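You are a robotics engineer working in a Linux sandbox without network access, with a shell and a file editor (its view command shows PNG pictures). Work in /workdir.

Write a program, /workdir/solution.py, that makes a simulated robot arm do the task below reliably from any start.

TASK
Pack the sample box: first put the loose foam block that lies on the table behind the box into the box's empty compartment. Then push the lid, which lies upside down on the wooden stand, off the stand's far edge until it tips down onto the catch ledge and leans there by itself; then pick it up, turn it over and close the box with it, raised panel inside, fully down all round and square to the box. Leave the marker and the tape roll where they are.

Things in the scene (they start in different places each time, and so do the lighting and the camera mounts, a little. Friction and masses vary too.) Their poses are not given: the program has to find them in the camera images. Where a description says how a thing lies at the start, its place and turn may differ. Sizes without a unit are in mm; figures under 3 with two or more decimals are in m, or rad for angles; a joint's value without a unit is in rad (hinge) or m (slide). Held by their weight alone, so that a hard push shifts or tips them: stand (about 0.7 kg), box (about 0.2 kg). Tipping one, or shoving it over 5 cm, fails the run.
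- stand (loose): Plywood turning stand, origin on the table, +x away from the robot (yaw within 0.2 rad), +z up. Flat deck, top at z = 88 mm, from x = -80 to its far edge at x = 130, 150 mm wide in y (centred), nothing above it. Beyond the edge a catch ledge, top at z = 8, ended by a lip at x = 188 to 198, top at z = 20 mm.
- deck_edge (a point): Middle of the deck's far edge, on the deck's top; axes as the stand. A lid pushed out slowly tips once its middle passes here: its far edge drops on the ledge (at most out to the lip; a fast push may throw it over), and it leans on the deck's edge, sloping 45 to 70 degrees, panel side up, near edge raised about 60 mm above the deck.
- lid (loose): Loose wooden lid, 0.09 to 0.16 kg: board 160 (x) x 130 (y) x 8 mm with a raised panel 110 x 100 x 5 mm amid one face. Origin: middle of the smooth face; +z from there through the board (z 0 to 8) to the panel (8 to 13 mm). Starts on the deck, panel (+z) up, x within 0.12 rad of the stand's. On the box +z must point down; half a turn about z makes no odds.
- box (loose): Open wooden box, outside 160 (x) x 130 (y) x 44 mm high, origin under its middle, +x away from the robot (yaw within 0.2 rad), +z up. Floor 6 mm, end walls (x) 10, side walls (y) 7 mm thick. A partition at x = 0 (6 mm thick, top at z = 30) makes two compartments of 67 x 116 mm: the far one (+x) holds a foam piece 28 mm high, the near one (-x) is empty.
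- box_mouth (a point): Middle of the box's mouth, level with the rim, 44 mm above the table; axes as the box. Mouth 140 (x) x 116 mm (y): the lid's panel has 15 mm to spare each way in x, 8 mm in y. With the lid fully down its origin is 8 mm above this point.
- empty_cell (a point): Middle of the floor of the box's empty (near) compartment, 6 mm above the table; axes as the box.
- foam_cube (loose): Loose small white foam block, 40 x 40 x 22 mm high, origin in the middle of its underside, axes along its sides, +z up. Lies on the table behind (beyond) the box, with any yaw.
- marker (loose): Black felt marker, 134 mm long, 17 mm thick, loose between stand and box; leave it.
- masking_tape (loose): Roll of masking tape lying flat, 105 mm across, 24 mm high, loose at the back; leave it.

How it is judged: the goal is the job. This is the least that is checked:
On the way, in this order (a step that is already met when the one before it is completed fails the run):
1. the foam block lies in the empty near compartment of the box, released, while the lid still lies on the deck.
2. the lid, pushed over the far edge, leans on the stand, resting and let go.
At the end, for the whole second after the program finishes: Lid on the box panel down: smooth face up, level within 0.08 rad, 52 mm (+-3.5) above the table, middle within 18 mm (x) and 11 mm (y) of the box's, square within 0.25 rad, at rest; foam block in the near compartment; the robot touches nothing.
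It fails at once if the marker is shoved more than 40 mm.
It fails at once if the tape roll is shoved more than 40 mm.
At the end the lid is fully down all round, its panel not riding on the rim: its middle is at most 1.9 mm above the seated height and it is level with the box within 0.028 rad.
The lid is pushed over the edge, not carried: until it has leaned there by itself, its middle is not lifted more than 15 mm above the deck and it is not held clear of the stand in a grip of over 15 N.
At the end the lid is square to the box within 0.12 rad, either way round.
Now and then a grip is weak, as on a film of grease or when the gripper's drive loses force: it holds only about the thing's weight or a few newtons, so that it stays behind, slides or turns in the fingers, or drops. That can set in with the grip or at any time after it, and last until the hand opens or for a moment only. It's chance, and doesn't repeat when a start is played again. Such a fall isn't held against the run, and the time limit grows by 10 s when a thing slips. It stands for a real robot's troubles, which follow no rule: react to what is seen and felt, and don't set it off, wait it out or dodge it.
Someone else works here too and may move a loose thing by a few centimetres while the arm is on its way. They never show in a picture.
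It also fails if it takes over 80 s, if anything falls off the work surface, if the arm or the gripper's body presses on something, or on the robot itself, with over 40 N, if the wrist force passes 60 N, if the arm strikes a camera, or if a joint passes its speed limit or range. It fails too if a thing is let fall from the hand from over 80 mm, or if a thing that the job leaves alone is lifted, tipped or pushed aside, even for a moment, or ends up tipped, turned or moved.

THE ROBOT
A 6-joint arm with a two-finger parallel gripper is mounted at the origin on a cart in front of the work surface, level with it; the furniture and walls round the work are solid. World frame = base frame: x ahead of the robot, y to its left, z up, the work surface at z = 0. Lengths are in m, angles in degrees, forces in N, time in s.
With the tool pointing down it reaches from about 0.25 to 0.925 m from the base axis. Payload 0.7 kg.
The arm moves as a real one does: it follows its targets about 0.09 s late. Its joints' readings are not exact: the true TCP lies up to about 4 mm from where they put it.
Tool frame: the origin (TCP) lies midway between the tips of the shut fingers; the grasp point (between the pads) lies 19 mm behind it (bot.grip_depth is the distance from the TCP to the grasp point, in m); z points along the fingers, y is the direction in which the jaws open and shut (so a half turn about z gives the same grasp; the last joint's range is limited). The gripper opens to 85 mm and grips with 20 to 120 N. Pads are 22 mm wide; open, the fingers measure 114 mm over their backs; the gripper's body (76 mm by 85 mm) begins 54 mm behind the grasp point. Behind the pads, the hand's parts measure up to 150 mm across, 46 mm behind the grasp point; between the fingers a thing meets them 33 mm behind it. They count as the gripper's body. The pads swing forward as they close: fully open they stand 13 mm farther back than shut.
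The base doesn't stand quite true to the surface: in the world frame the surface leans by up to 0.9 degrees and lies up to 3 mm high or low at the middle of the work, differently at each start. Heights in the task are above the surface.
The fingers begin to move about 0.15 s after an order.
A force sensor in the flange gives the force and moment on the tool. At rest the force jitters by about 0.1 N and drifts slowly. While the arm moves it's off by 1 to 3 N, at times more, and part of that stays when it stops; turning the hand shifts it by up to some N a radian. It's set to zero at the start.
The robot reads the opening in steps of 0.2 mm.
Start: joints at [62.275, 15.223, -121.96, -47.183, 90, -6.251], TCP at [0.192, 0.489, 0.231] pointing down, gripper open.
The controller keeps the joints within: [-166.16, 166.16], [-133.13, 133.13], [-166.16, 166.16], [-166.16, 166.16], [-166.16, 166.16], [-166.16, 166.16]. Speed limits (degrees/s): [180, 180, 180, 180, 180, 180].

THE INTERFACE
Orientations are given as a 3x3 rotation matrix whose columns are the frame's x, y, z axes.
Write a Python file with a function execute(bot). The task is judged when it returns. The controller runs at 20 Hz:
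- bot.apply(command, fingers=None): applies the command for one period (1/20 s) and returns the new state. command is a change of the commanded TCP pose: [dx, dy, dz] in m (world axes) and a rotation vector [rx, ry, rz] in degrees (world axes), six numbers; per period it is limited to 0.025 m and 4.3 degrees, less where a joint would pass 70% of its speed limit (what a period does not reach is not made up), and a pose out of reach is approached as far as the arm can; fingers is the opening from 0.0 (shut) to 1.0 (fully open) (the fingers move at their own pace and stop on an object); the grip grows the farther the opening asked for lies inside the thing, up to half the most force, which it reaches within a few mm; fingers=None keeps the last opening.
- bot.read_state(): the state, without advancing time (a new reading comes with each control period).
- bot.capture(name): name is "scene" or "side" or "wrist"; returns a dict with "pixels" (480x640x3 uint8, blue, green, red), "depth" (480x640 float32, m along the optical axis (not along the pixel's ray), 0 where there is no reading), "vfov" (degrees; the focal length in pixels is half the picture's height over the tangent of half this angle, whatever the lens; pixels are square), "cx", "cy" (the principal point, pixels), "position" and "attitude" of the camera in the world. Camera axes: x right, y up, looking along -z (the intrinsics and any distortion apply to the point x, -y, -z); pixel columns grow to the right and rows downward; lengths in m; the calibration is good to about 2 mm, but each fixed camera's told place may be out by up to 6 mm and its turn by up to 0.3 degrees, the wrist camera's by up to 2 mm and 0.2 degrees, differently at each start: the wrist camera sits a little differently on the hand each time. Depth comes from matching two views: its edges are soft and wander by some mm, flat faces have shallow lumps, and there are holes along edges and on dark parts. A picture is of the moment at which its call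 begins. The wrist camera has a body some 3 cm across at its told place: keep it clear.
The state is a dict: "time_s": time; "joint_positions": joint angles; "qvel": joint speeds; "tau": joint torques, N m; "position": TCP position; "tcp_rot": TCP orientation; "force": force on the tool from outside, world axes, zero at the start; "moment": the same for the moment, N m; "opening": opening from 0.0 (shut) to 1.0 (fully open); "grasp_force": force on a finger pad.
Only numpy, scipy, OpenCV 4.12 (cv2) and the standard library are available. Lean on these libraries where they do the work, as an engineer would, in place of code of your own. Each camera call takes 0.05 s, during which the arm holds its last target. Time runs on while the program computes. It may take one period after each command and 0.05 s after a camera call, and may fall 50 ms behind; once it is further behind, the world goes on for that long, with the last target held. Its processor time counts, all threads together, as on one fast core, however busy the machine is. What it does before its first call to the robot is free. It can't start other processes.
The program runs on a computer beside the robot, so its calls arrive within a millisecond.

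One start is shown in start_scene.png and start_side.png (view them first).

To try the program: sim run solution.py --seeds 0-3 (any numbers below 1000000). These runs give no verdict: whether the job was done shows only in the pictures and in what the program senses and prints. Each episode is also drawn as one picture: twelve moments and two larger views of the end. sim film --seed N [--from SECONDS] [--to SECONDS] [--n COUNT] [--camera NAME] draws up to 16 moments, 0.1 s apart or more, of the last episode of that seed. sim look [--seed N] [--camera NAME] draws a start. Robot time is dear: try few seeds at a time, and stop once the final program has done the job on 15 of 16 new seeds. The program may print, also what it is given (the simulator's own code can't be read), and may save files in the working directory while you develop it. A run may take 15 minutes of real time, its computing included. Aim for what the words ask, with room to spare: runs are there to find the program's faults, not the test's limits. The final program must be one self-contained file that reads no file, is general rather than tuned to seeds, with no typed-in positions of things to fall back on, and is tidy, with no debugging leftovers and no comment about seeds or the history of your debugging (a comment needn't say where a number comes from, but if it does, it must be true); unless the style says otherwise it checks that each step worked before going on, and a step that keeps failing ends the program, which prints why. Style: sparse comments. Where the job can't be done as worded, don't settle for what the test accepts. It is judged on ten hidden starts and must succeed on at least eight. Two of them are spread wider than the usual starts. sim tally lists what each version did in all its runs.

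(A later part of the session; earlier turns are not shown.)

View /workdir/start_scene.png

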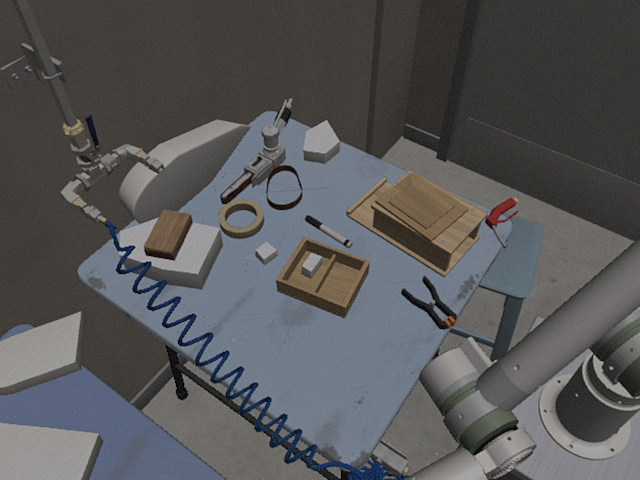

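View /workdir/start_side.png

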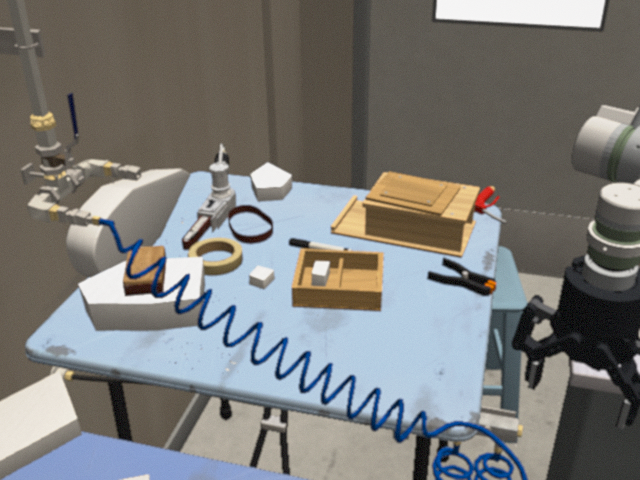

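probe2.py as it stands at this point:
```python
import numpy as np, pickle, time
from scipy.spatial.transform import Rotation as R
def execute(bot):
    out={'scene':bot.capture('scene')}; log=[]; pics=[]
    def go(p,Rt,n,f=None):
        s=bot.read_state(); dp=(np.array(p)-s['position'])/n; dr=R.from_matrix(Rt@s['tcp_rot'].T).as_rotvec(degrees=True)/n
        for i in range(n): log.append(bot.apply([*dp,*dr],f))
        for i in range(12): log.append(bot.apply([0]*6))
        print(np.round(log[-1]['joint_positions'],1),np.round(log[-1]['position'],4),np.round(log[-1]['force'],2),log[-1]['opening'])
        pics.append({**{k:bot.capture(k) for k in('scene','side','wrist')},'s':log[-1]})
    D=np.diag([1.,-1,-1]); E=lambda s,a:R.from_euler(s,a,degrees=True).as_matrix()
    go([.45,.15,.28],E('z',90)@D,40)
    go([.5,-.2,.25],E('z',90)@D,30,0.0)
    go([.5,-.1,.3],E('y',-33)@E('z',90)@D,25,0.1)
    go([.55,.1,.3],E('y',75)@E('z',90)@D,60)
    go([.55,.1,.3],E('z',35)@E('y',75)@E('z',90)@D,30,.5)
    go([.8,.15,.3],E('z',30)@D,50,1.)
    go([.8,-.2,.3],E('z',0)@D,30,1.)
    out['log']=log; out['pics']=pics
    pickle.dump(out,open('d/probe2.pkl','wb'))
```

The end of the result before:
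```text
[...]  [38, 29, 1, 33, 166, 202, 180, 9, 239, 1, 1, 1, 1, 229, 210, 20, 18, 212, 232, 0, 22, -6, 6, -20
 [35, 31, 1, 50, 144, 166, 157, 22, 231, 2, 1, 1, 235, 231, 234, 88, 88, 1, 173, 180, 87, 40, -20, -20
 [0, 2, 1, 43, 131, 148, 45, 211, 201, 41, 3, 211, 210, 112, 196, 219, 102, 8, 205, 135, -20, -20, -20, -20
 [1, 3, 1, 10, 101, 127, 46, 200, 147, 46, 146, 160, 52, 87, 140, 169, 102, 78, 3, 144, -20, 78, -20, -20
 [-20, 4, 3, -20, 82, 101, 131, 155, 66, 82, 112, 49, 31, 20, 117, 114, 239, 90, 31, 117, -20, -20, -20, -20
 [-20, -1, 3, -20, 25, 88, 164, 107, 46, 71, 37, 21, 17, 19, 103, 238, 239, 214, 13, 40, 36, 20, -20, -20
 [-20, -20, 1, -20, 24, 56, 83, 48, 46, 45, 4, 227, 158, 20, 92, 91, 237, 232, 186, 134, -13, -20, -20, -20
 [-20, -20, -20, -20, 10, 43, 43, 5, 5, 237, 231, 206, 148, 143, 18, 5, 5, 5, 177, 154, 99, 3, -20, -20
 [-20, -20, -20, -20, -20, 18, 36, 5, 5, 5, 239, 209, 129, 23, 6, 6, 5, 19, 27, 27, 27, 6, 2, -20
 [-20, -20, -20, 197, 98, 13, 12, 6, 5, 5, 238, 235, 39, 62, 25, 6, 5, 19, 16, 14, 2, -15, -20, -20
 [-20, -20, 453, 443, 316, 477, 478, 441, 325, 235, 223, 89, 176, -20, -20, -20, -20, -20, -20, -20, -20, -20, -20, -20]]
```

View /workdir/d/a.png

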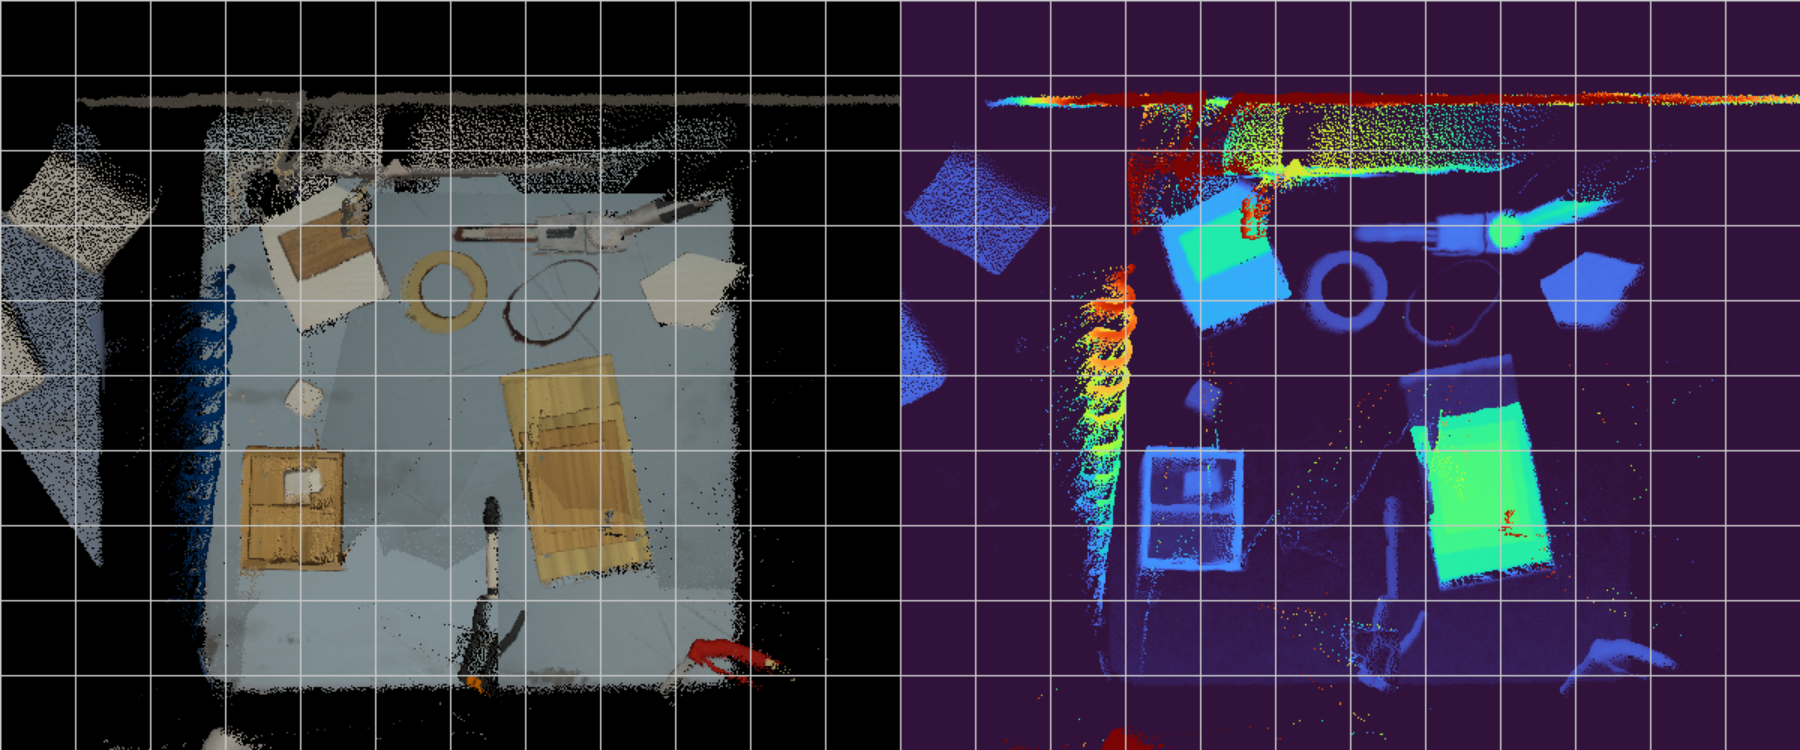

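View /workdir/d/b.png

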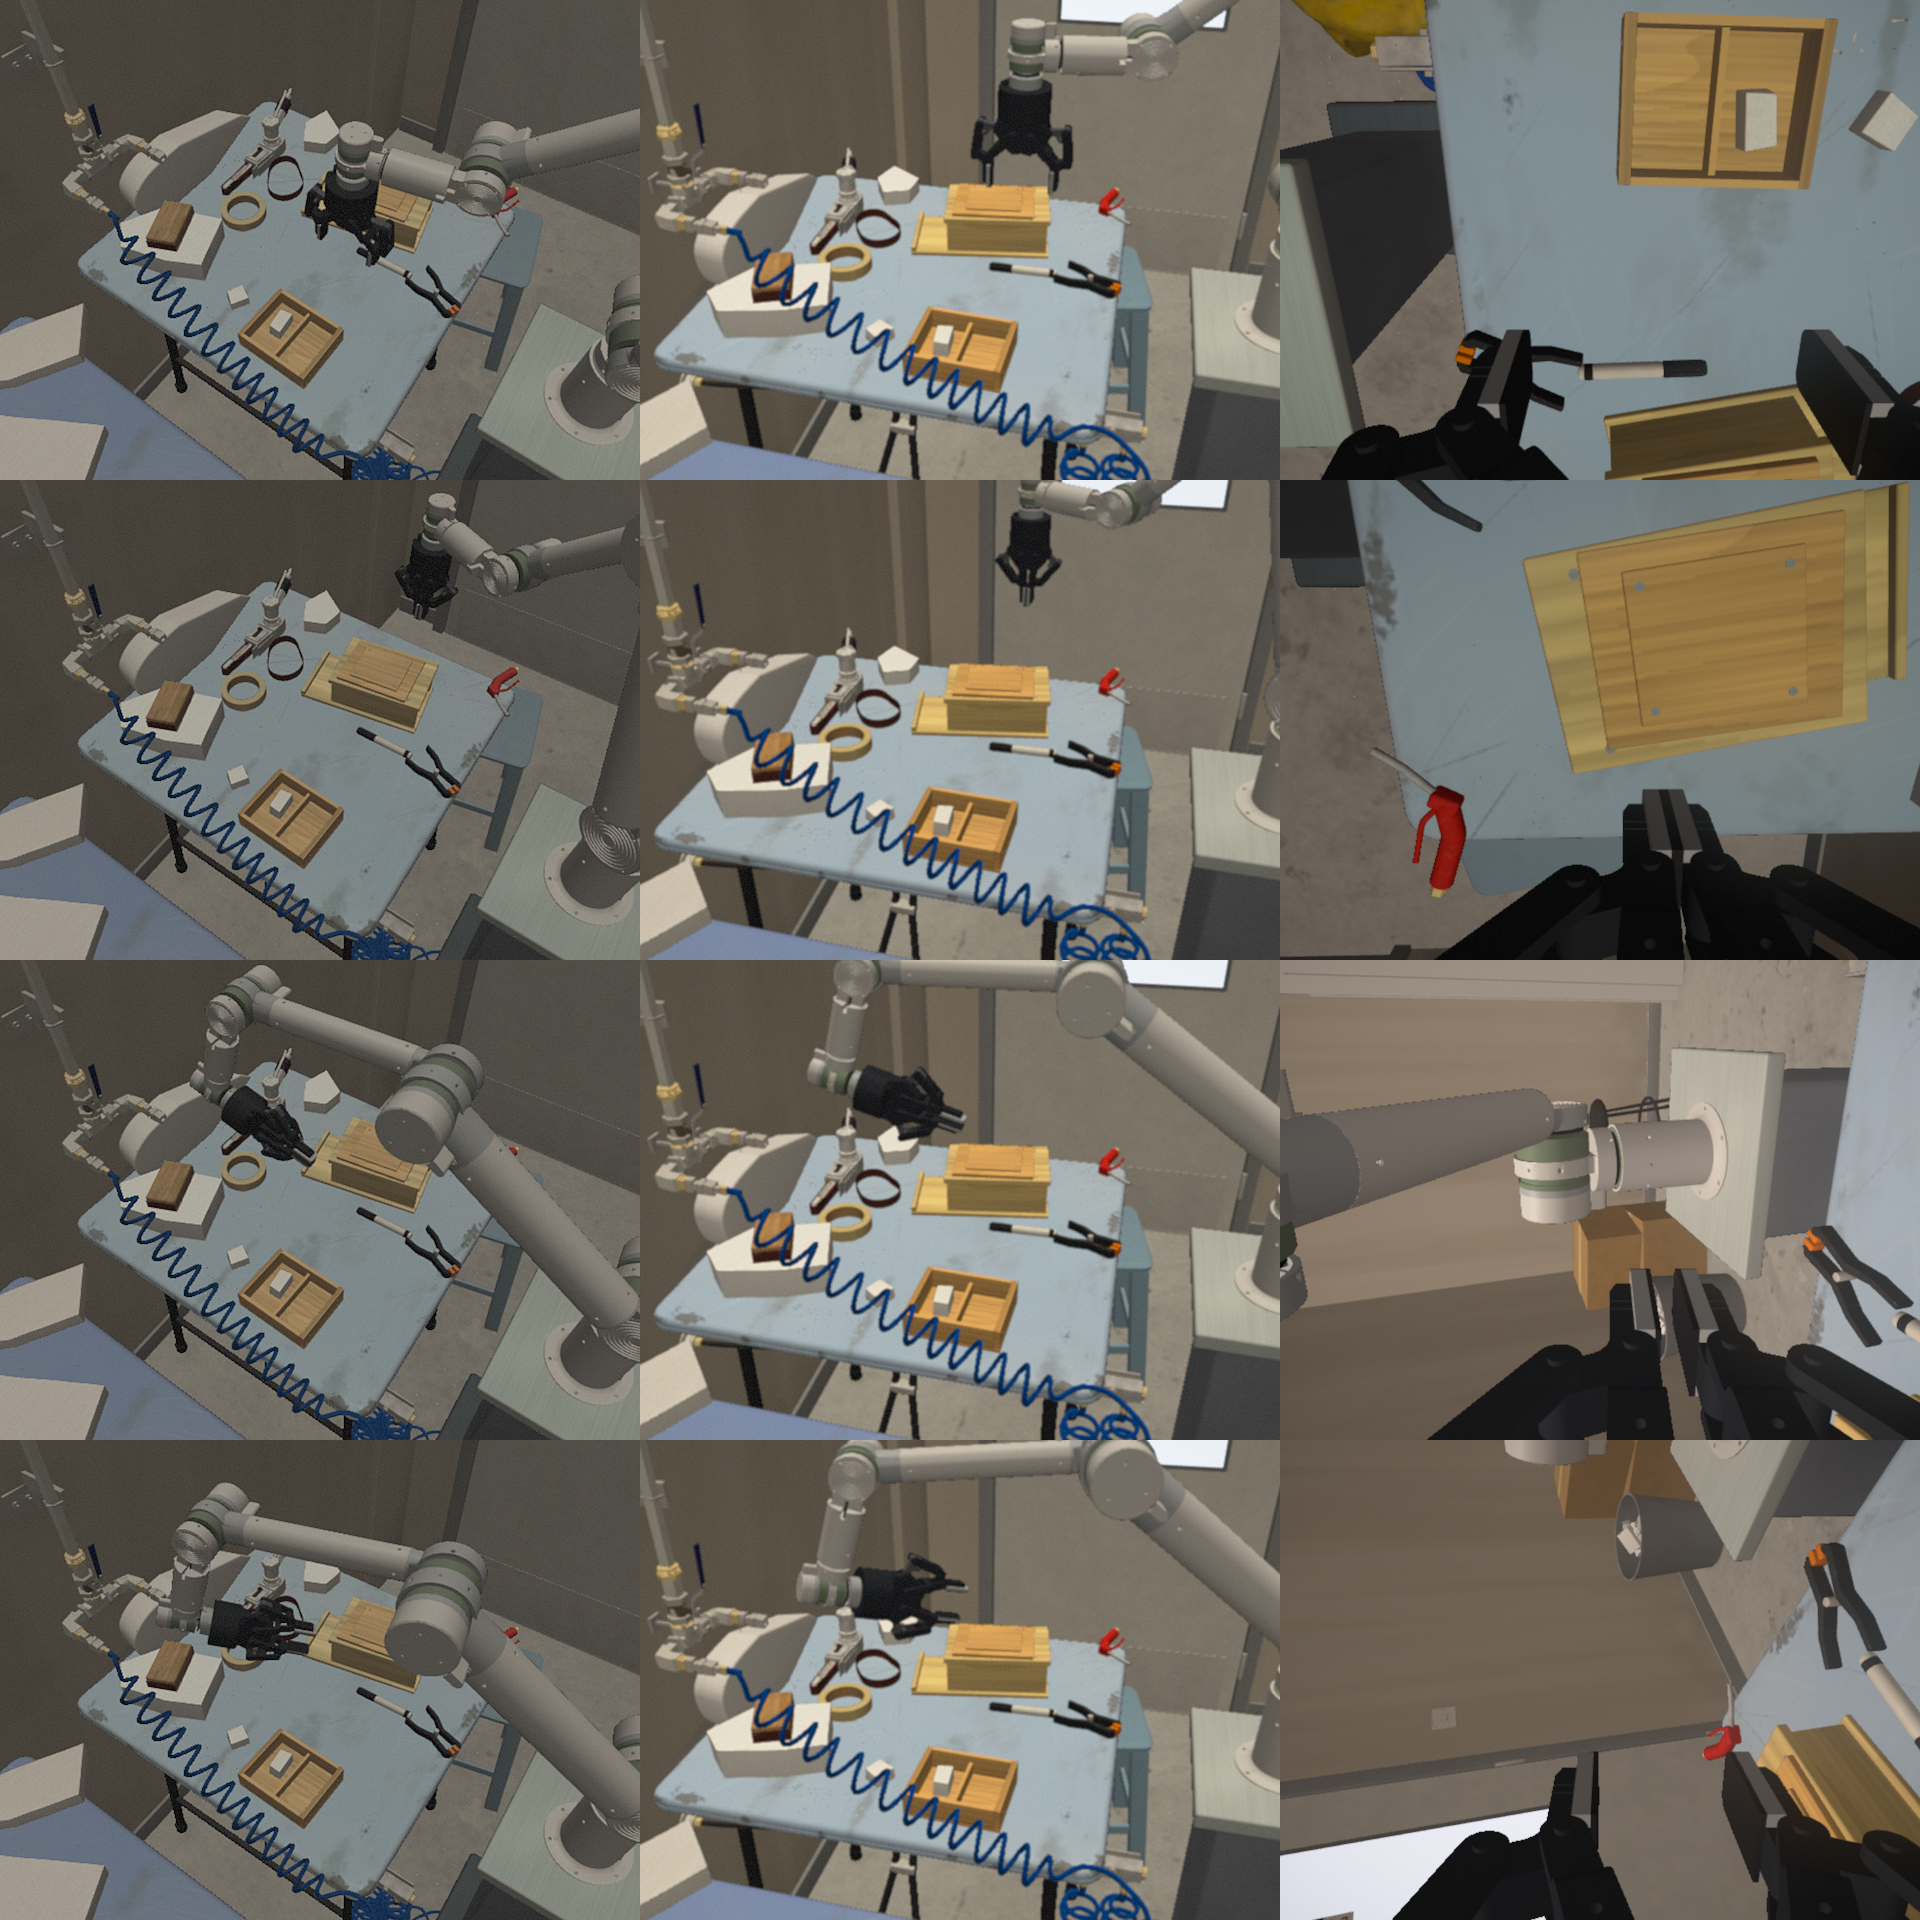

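```bash
cd /workdir; cat > p1.py <<'E'
"""Pack the sample box: foam block in, lid tipped off its stand, turned over and laid on the box.

Poses are 4x4 matrices in the table frame: the base frame levelled to the measured work surface.
Lengths are in m, angles in rad.
"""
import cv2
import numpy as np
from scipy.optimize import least_squares
from scipy.spatial import cKDTree
from scipy.spatial.transform import Rotation, Slerp


def cuboids(*rows):
    """Rows of x0, x1, y0, y1, z0, z1 in mm."""
    return np.array(rows, float).reshape(-1, 3, 2) / 1000


BOX = cuboids((-80, 80, -65, 65, 0, 6), (-3, 3, -58, 58, 0, 30),
              (-80, -70, -65, 65, 0, 44), (70, 80, -65, 65, 0, 44),
              (-80, 80, -65, -58, 0, 44), (-80, 80, 58, 65, 0, 44))
STAND = cuboids((-80, 198, -75, 75, 0, 8), (188, 198, -75, 75, 0, 20), (-80, 130, -75, 75, 80, 88))
LID = cuboids((-80, 80, -65, 65, 0, 8), (-55, 55, -50, 50, 0, 13))
HAND = cuboids((-22, 22, -78, 78, -70, 0), (-50, 50, -78, 78, -300, -60))
RIM, FLOOR, CELL_X = 0.044, 0.006, -0.0365
DECK, DECK_EDGE = 0.088, 0.130
LID_HALF = np.array([0.080, 0.065])
BOARD, LID_THICK = 0.008, 0.013
BLOCK_WIDTH, BLOCK_HEIGHT = 0.040, 0.022

PERIOD = 0.05
STROKE = 0.085
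SHOULDER, SIDE_OFFSET, UPPER_ARM, FOREARM, WRIST, TOOL = 0.2548, 0.0572, 0.4607, 0.3438, 0.1672, 0.2158


class Failure(Exception):
    """The job cannot go on."""


class Retry(Exception):
    """This attempt at a step did not work."""


# Geometry

def shift(x=0.0, y=0.0, z=0.0):
    pose = np.eye(4)
    pose[:3, 3] = x, y, z
    return pose


def turn(axes, angles):
    pose = np.eye(4)
    pose[:3, :3] = Rotation.from_euler(axes, angles).as_matrix()
    return pose


def into(pose, points):
    return (points - pose[:3, 3]) @ pose[:3, :3]


def relative(frame, pose):
    return np.linalg.solve(frame, pose)


def yaw_of(pose):
    return np.arctan2(pose[1, 0], pose[0, 0])


def slope_of(pose):
    return np.arccos(min(1.0, abs(pose[2, 2])))


def wrap(angle, period):
    return (angle + period / 2) % period - period / 2


def gap(a, b):
    return np.linalg.norm(a[:3, 3] - b[:3, 3])


def down(yaw=0.0):
    """Tool pointing down, with the camera on the side that yaw points to."""
    return turn('xz', [np.pi, yaw])


def distance(parts, points):
    """Signed distance from points to a union of cuboids."""
    best = np.inf
    for part in parts:
        q = [np.abs(points[..., i] - (lo + hi) / 2) - (hi - lo) / 2 for i, (lo, hi) in enumerate(part)]
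        outside = np.sqrt(sum(np.maximum(c, 0) ** 2 for c in q))
        best = np.minimum(best, outside + np.minimum(np.maximum(np.maximum(q[0], q[1]), q[2]), 0))
    return best


def thin(points, count):
    return points[np.linspace(0, len(points) - 1, min(count, len(points))).astype(int)]


# Vision

class View:
    """One picture as a grid of points in the table frame, without the hand and depth edges."""

    def __init__(self, shot, hand, table=None, stride=2):
        depth = shot['depth']
        spread = cv2.morphologyEx(depth, cv2.MORPH_GRADIENT, np.ones((3, 3), np.uint8))
        valid = ((depth > 0) & (spread < 0.03 * depth))[::stride, ::stride]
        rows, cols = np.mgrid[:depth.shape[0]:stride, :depth.shape[1]:stride]
        focal = depth.shape[0] / 2 / np.tan(np.radians(shot['vfov']) / 2)
        rays = np.dstack([(cols - shot['cx']) / focal, (shot['cy'] - rows) / focal, -np.ones(rows.shape)])
        grid = (rays * depth[::stride, ::stride, None]) @ np.transpose(shot['attitude']) + shot['position']
        self.valid = valid & (distance(HAND, into(hand, grid)) > 0.004)
        self.table = fit_table(grid[self.valid]) if table is None else table
        self.grid = into(self.table, grid)
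        self.eye = into(self.table, np.asarray(shot['position']))
        self.points = self.grid[self.valid]
        hsv = cv2.cvtColor(cv2.blur(shot['pixels'], (3, 3)), cv2.COLOR_BGR2HSV)[::stride, ::stride]
        self.wooden = (hsv[..., 0] > 4) & (hsv[..., 0] < 35) & (hsv[..., 1] > 65)
        self.white = (hsv[..., 1] < 55) & (hsv[..., 2] > 60)


def fit_plane(points, bands):
    """Frame on the nearly level plane that most of the points lie on."""
    design = np.c_[points[:, :2], np.ones(len(points))]
    plane = np.array([0, 0, np.median(points[:, 2])])
    for band in bands:
        near = np.abs(design @ plane - points[:, 2]) < band
        plane = np.linalg.lstsq(design[near], points[near, 2], rcond=None)[0]
    return shift(z=plane[2]) @ turn('xy', [plane[1], -plane[0]])


def fit_table(points):
    radius = np.hypot(points[:, 0], points[:, 1])
    low = points[(np.abs(points[:, 2]) < 0.025) & (points[:, 0] > 0.25) & (radius < 0.925)]
    if len(low) < 500:
        raise Failure('the work surface is not in view')
    return fit_plane(thin(low, 4000), (0.012, 0.008, 0.005, 0.003, 0.003))


def blobs(mask, least):
    mask = cv2.morphologyEx(mask.astype(np.uint8), cv2.MORPH_OPEN, np.ones((3, 3), np.uint8))
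    _, labels, stats, _ = cv2.connectedComponentsWithStats(mask, connectivity=4)
    areas = stats[1:, cv2.CC_STAT_AREA]
    return [labels == i + 1 for i in np.argsort(-areas) if areas[i] >= least]


def rectangle(points):
    """Flat pose (x along the longer side) and size of the smallest rectangle round the points."""
    centre, size, angle = cv2.minAreaRect(np.float32(points[:, :2] * 1000))
    yaw = np.radians(angle + (90 if size[0] < size[1] else 0))
    return shift(*np.divide(centre, 1000)) @ turn('z', wrap(yaw, np.pi)), np.sort(size)[::-1] / 1000


def search(points, parts, centre, radius, yaws):
    """Best match of an upright model in the height map: pose and score (at most 1)."""
    cell, margin = 0.004, 0.016
    middle = (parts[:, :2, 0].min(0) + parts[:, :2, 1].max(0)) / 2
    half = int((np.linalg.norm(parts[:, :2, 1].max(0) - middle) + margin) / cell)
    span = half + int(radius / cell)
    corner = centre + middle - span * cell
    index = np.rint((points[:, :2] - corner) / cell).astype(int)
    keep = ((index >= 0) & (index <= 2 * span)).all(1) & (np.abs(points[:, 2] - 0.05) < 0.065)
    heights = np.full((2 * span + 1,) * 2, -1, np.float32)
    np.maximum.at(heights, tuple(index[keep].T), np.float32(points[keep, 2]))
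    levels = [0.0, *np.unique(parts[:, 2, 1])]
    votes = [np.float32((heights > -1) * np.clip(1 - np.abs(heights - z) / (0.012 + 0.2 * z), -1, 1))
             for z in levels]
    grid = np.dstack(np.mgrid[-half:half + 1, -half:half + 1]) * cell
    best = (None, -np.inf)
    for yaw in yaws:
        x, y = np.moveaxis(grid @ turn('z', yaw)[:2, :2] + middle, -1, 0)
        top = np.full(x.shape, -1.0)
        for (x0, x1), (y0, y1), (_, z) in parts:
            out = np.maximum(np.maximum(x0 - x, x - x1), np.maximum(y0 - y, y - y1))
            top = np.maximum(top, np.where(out <= 0, z, np.where(out < margin, 0, -1)))
        masks = [np.float32(top == z) / np.float32(np.sqrt(np.sum(top == z))) for z in levels]
        score = sum(cv2.matchTemplate(v, m, cv2.TM_CCORR) for v, m in zip(votes, masks)) / np.sum(masks)
        if score.max() > best[1]:
            at = corner + (np.array(np.unravel_index(score.argmax(), score.shape)) + half) * cell
            best = (shift(*at) @ turn('z', yaw) @ shift(*-middle), score.max())
    return best


def refine(points, parts, pose, axes='z', bands=(0.008, 0.004)):
    """Fit a model's surface to the points near it; it may shift, and turn about the given axes."""
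    def step(v):
        return shift(*v[:3]) @ turn(axes, np.squeeze(v[3:]))

    for band in bands:
        local = into(pose, points)
        local = local[((local > parts[..., 0].min(0) - band) & (local < parts[..., 1].max(0) + band)).all(1)]
        local = thin(local, 6000)
        local = thin(local[distance(parts, local) < band], 3000)
        if len(local) < 50:
            break
        fit = least_squares(lambda v: np.r_[distance(parts, into(step(v), local)), 0.1 * v],
                            np.zeros(3 + len(axes)), x_scale=[1] * 3 + [12] * len(axes),
                            loss='soft_l1', f_scale=0.001, max_nfev=12, ftol=1e-4)
        pose = pose @ step(fit.x)
    return pose


def find_upright(view, parts, guess=None):
    """Pose of the box or the stand, near a guess or anywhere in reach; None if it is not seen."""
    if guess is None:
        pose, score = search(view.points, parts, np.array([0.55, 0.0]), 0.4, np.linspace(-0.4, 0.4, 9))
    else:
        pose, score = search(view.points, parts, guess[:2, 3], 0.07, yaw_of(guess) + np.linspace(-0.3, 0.3, 11))
    DBG('score', score)
    if score < 0.15:
        return None
    return refine(view.grid[view.valid & view.wooden], parts, pose)


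def find_foam(view):
    """Top faces of all small white things, as (pose, size)."""
    found = []
    height = view.grid[..., 2]
    for blob in blobs(view.valid & view.white & (height > 0.013) & (height < 0.1), 40):
        points = view.grid[blob]
        top = np.percentile(points[:, 2], 75)
        pose, size = rectangle(points[points[:, 2] > top - 0.008])
        if 0.03 < size[0] < 0.065 and 0.014 < size[1] < 0.055:
            found.append((shift(z=top) @ pose, size))
    return found


def find_lid(view, stand, box):
    """Pose of the lid however it lies, with x downhill or away from the robot; None if it is not seen."""
    solid_stand = cuboids((-80, 198, -90, 90, 0, 8), (186, 200, -90, 90, 0, 20), (-82, 130, -77, 77, 0, 88))
    mask = view.valid & view.wooden & (view.grid[..., 2] > 0.004)
    points = view.grid[mask]
    mask[mask] = np.minimum(distance(solid_stand, into(stand, points)), distance(BOX, into(box, points))) > 0.004
    for blob in blobs(mask, 400)[:3]:
        points = face = thin(view.grid[blob], 8000)
        for band in (0.015, 0.008, 0.006):
            centre = face.mean(0)
            normal = np.linalg.eigh(np.cov(face.T))[1][:, 0]
            face = points[np.abs((points - centre) @ normal) < band]
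        plane = shift(*centre)
        normal = normal * np.sign(normal @ (view.eye - centre))
        plane[:3, :3] = Rotation.align_vectors([normal], [[0, 0, 1]])[0].as_matrix()
        outline, size = rectangle(into(plane, face))
        DBG('lid size', size)
        if np.abs(size - 2 * LID_HALF).max() > 0.02:
            continue
        plane = plane @ outline
        local = into(plane, face)
        inset = (LID_HALF - np.abs(local[:, :2])).min(1)
        panel_seen = np.median(local[inset > 0.03, 2]) - np.median(local[inset < 0.014, 2]) > 0.0022
        pose = plane @ (shift(z=-0.0105) if panel_seen else turn('x', np.pi))
        pose = refine(points, LID, pose, 'xyz', bands=(0.005,))
        backwards = pose[2, 0] > 0 if abs(pose[2, 0]) > 0.15 else pose[0, 0] < 0
        return pose @ turn('z', np.pi) if backwards else pose
    return None


# Motion

def joints_for(pose):
    """Joint angles for a TCP pose, elbow up; None if it is out of comfortable reach."""
    axis = pose[:3, 2]
    wrist = pose[:3, 3] - TOOL * axis
    q1 = np.arctan2(wrist[1], wrist[0]) - np.arcsin(min(1.0, SIDE_OFFSET / np.hypot(*wrist[:2])))
    out, side = np.array([np.cos(q1), np.sin(q1), 0]), np.array([-np.sin(q1), np.cos(q1), 0])
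    pitch = np.pi / 2 - np.arctan2(axis @ out, -axis[2])
    r, z = wrist @ out - WRIST * np.sin(pitch), wrist[2] - SHOULDER - WRIST * np.cos(pitch)
    bend = (r * r + z * z - UPPER_ARM ** 2 - FOREARM ** 2) / (2 * UPPER_ARM * FOREARM)
    q6 = np.arctan2(-side @ pose[:3, 0], -side @ pose[:3, 1])
    if not -0.93 < bend < 0.95 or abs(q6) > 2.8:
        return None
    elbow = np.arccos(bend)
    q2 = np.arctan2(r, z) - np.arctan2(FOREARM * np.sin(elbow), UPPER_ARM + FOREARM * bend)
    return np.array([q1, q2, -elbow, pitch - q2 - elbow, np.arccos(-axis @ side), q6])

E
cat > t1.py <<'E'
exec(open('p1.py').read()); DBG=print
import pickle,time
np.set_printoptions(precision=4,suppress=True)
o=pickle.load(open('d/probe2.pkl','rb'))
def P(s):
    T=shift(*s['position']);T[:3,:3]=s['tcp_rot'];return T
for p in o['pics']: print(np.degrees(joints_for(P(p['s'])))-p['s']['joint_positions'], into(P(p['s']),p['wrist']['position']))
f=lambda T:None if T is None else (T[:3,3],round(yaw_of(T),3),T[:3,2])
t=time.process_time()
def tt():
    global t; n=time.process_time();r=n-t;t=n;return round(r,3)
cv2.setNumThreads(1)
v=View(o['scene'],P(o['log'][0]),stride=1);print(f(v.table),tt())
b=find_upright(v,BOX);print('box',f(b),tt());s=find_upright(v,STAND);print('stand',f(s),tt());print([(f(a),z) for a,z in find_foam(v)],tt());print('lid',f(find_lid(v,s,b)),tt())
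p=v.points; m=(p[:,0]>.85)&(p[:,0]<.95)&(p[:,2]>.12)&(p[:,1]<.25);print('pipe',p[m].min(0),p[m].max(0), p[m][np.argsort(p[m][:,0])[:5]])
p=o['pics'][0];v=View(p['wrist'],P(p['s']));print(f(v.table),tt());b=find_upright(v,BOX,b);print('box',f(b),tt());print([(f(a),z) for a,z in find_foam(v)],tt())
p=o['pics'][1];w=View(p['wrist'],P(p['s']),v.table);s=find_upright(w,STAND,s);print('stand',f(s),tt());l=find_lid(w,s,b);print('lid',f(l),tt())
exec(open('draw.py').read())
cv2.imwrite('d/a.png',np.hstack([draw(o['pics'][0]['wrist'],v.table,[(BOX,b)]),draw(p['wrist'],v.table,[(STAND,s),(LID,l)])]))
q=into(s,w.grid[w.valid&w.wooden]);q=q[(q[:,0]>.15)&(q[:,0]<.22)&(abs(q[:,1])<.12)];print(q.min(0),q.max(0))
E
cat > draw.py <<'E'
import itertools
def draw(c,table,items,k=1.5):
    im=cv2.resize(c['pixels'],None,fx=k,fy=k);fo=240/np.tan(np.radians(c['vfov'])/2)
    for parts,T in items:
        if T is None: continue
        T=table@T
        for part in parts:
            C=np.array(list(itertools.product(*part)))@T[:3,:3].T+T[:3,3];q=(C-c['position'])@c['attitude']
            uv=(np.c_[c['cx']+fo*q[:,0]/-q[:,2],c['cy']-fo*q[:,1]/-q[:,2]]+.5)*k
            for i in range(8):
                for b in(1,2,4):
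                    if not i&b: cv2.line(im,tuple(map(int,uv[i])),tuple(map(int,uv[i|b])),(0,255,0) if parts is not LID else (255,0,0),1)
    return im
E
OMP_NUM_THREADS=1 python3 t1.py
```

View /workdir/d/a.png

```text
[-0.0049  0.0072 -0.0012 -0.0084  0.     -0.0049] [ 0.083  -0.0197 -0.1423]
[-0.0043  0.0065 -0.0002 -0.0067 -0.     -0.0043] [ 0.0834 -0.02   -0.1423]
[-0.0055  0.0049  0.0021 -0.0018  0.0029 -0.0049] [ 0.0835 -0.0201 -0.1422]
[-0.003  -0.0058 -0.0242 -0.0184 -0.0029 -0.0008] [ 0.0834 -0.0206 -0.1425]
[-0.0033 -0.0042 -0.0209 -0.017  -0.0032 -0.001 ] [ 0.0834 -0.02   -0.1423]
[-0.0028  0.0033 -0.0008 -0.0042  0.     -0.0028] [ 0.0834 -0.0201 -0.1424]
[-0.0028  0.0032 -0.0009 -0.0041 -0.     -0.0028] [ 0.0836 -0.021  -0.1423]
(array([0.    , 0.    , 0.0007]), np.float64(-0.0), array([ 0.0097, -0.0023,  1.    ])) 0.112
score 0.33783266
box (array([0.5303, 0.2094, 0.0033]), np.float64(-0.015), array([0., 0., 1.])) 0.095
score 0.5247579
stand (array([ 0.5271, -0.1819,  0.0059]), np.float64(0.179), array([0., 0., 1.])) 0.088
[((array([1.0559, 0.1571, 0.0883]), np.float64(0.624), array([0., 0., 1.])), array([0.0525, 0.046 ])), ((array([0.5657, 0.196 , 0.0331]), np.float64(-1.523), array([0., 0., 1.])), array([0.0464, 0.0263])), ((array([0.6806, 0.1907, 0.0211]), np.float64(-0.548), array([0., 0., 1.])), array([0.0429, 0.035 ]))] 0.013
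lid size [0.1114 0.0697]
lid size [0.1028 0.0985]
lid size [0.1145 0.0529]
lid None 0.01
pipe [0.8868 0.1264 0.2368] [0.95   0.2269 0.396 ] [[0.8868 0.1344 0.2506]
 [0.8873 0.1347 0.2479]
 [0.8882 0.135  0.253 ]
 [0.889  0.13   0.2487]
 [0.889  0.1364 0.2456]]
(array([0.    , 0.    , 0.0081]), np.float64(0.0), array([0.0154, 0.0013, 0.9999])) 0.015
score 0.5893013
box (array([ 0.5205,  0.2102, -0.    ]), np.float64(-0.028), array([0., 0., 1.])) 0.058
[((array([0.6714, 0.1953, 0.0219]), np.float64(-0.545), array([0., 0., 1.])), array([0.0406, 0.0377])), ((array([0.5545, 0.1979, 0.0341]), np.float64(-1.441), array([0., 0., 1.])), array([0.0448, 0.0244]))] 0.002
score 0.5066073
stand (array([ 0.5176, -0.176 ,  0.0001]), np.float64(0.192), array([0., 0., 1.])) 0.083
lid size [0.1609 0.1314]
lid (array([ 0.5486, -0.1696,  0.0879]), np.float64(0.148), array([-0.0006, -0.0021,  1.    ])) 0.018
[ 0.1708 -0.0832  0.0025] [0.2024 0.0709 0.0225]
```

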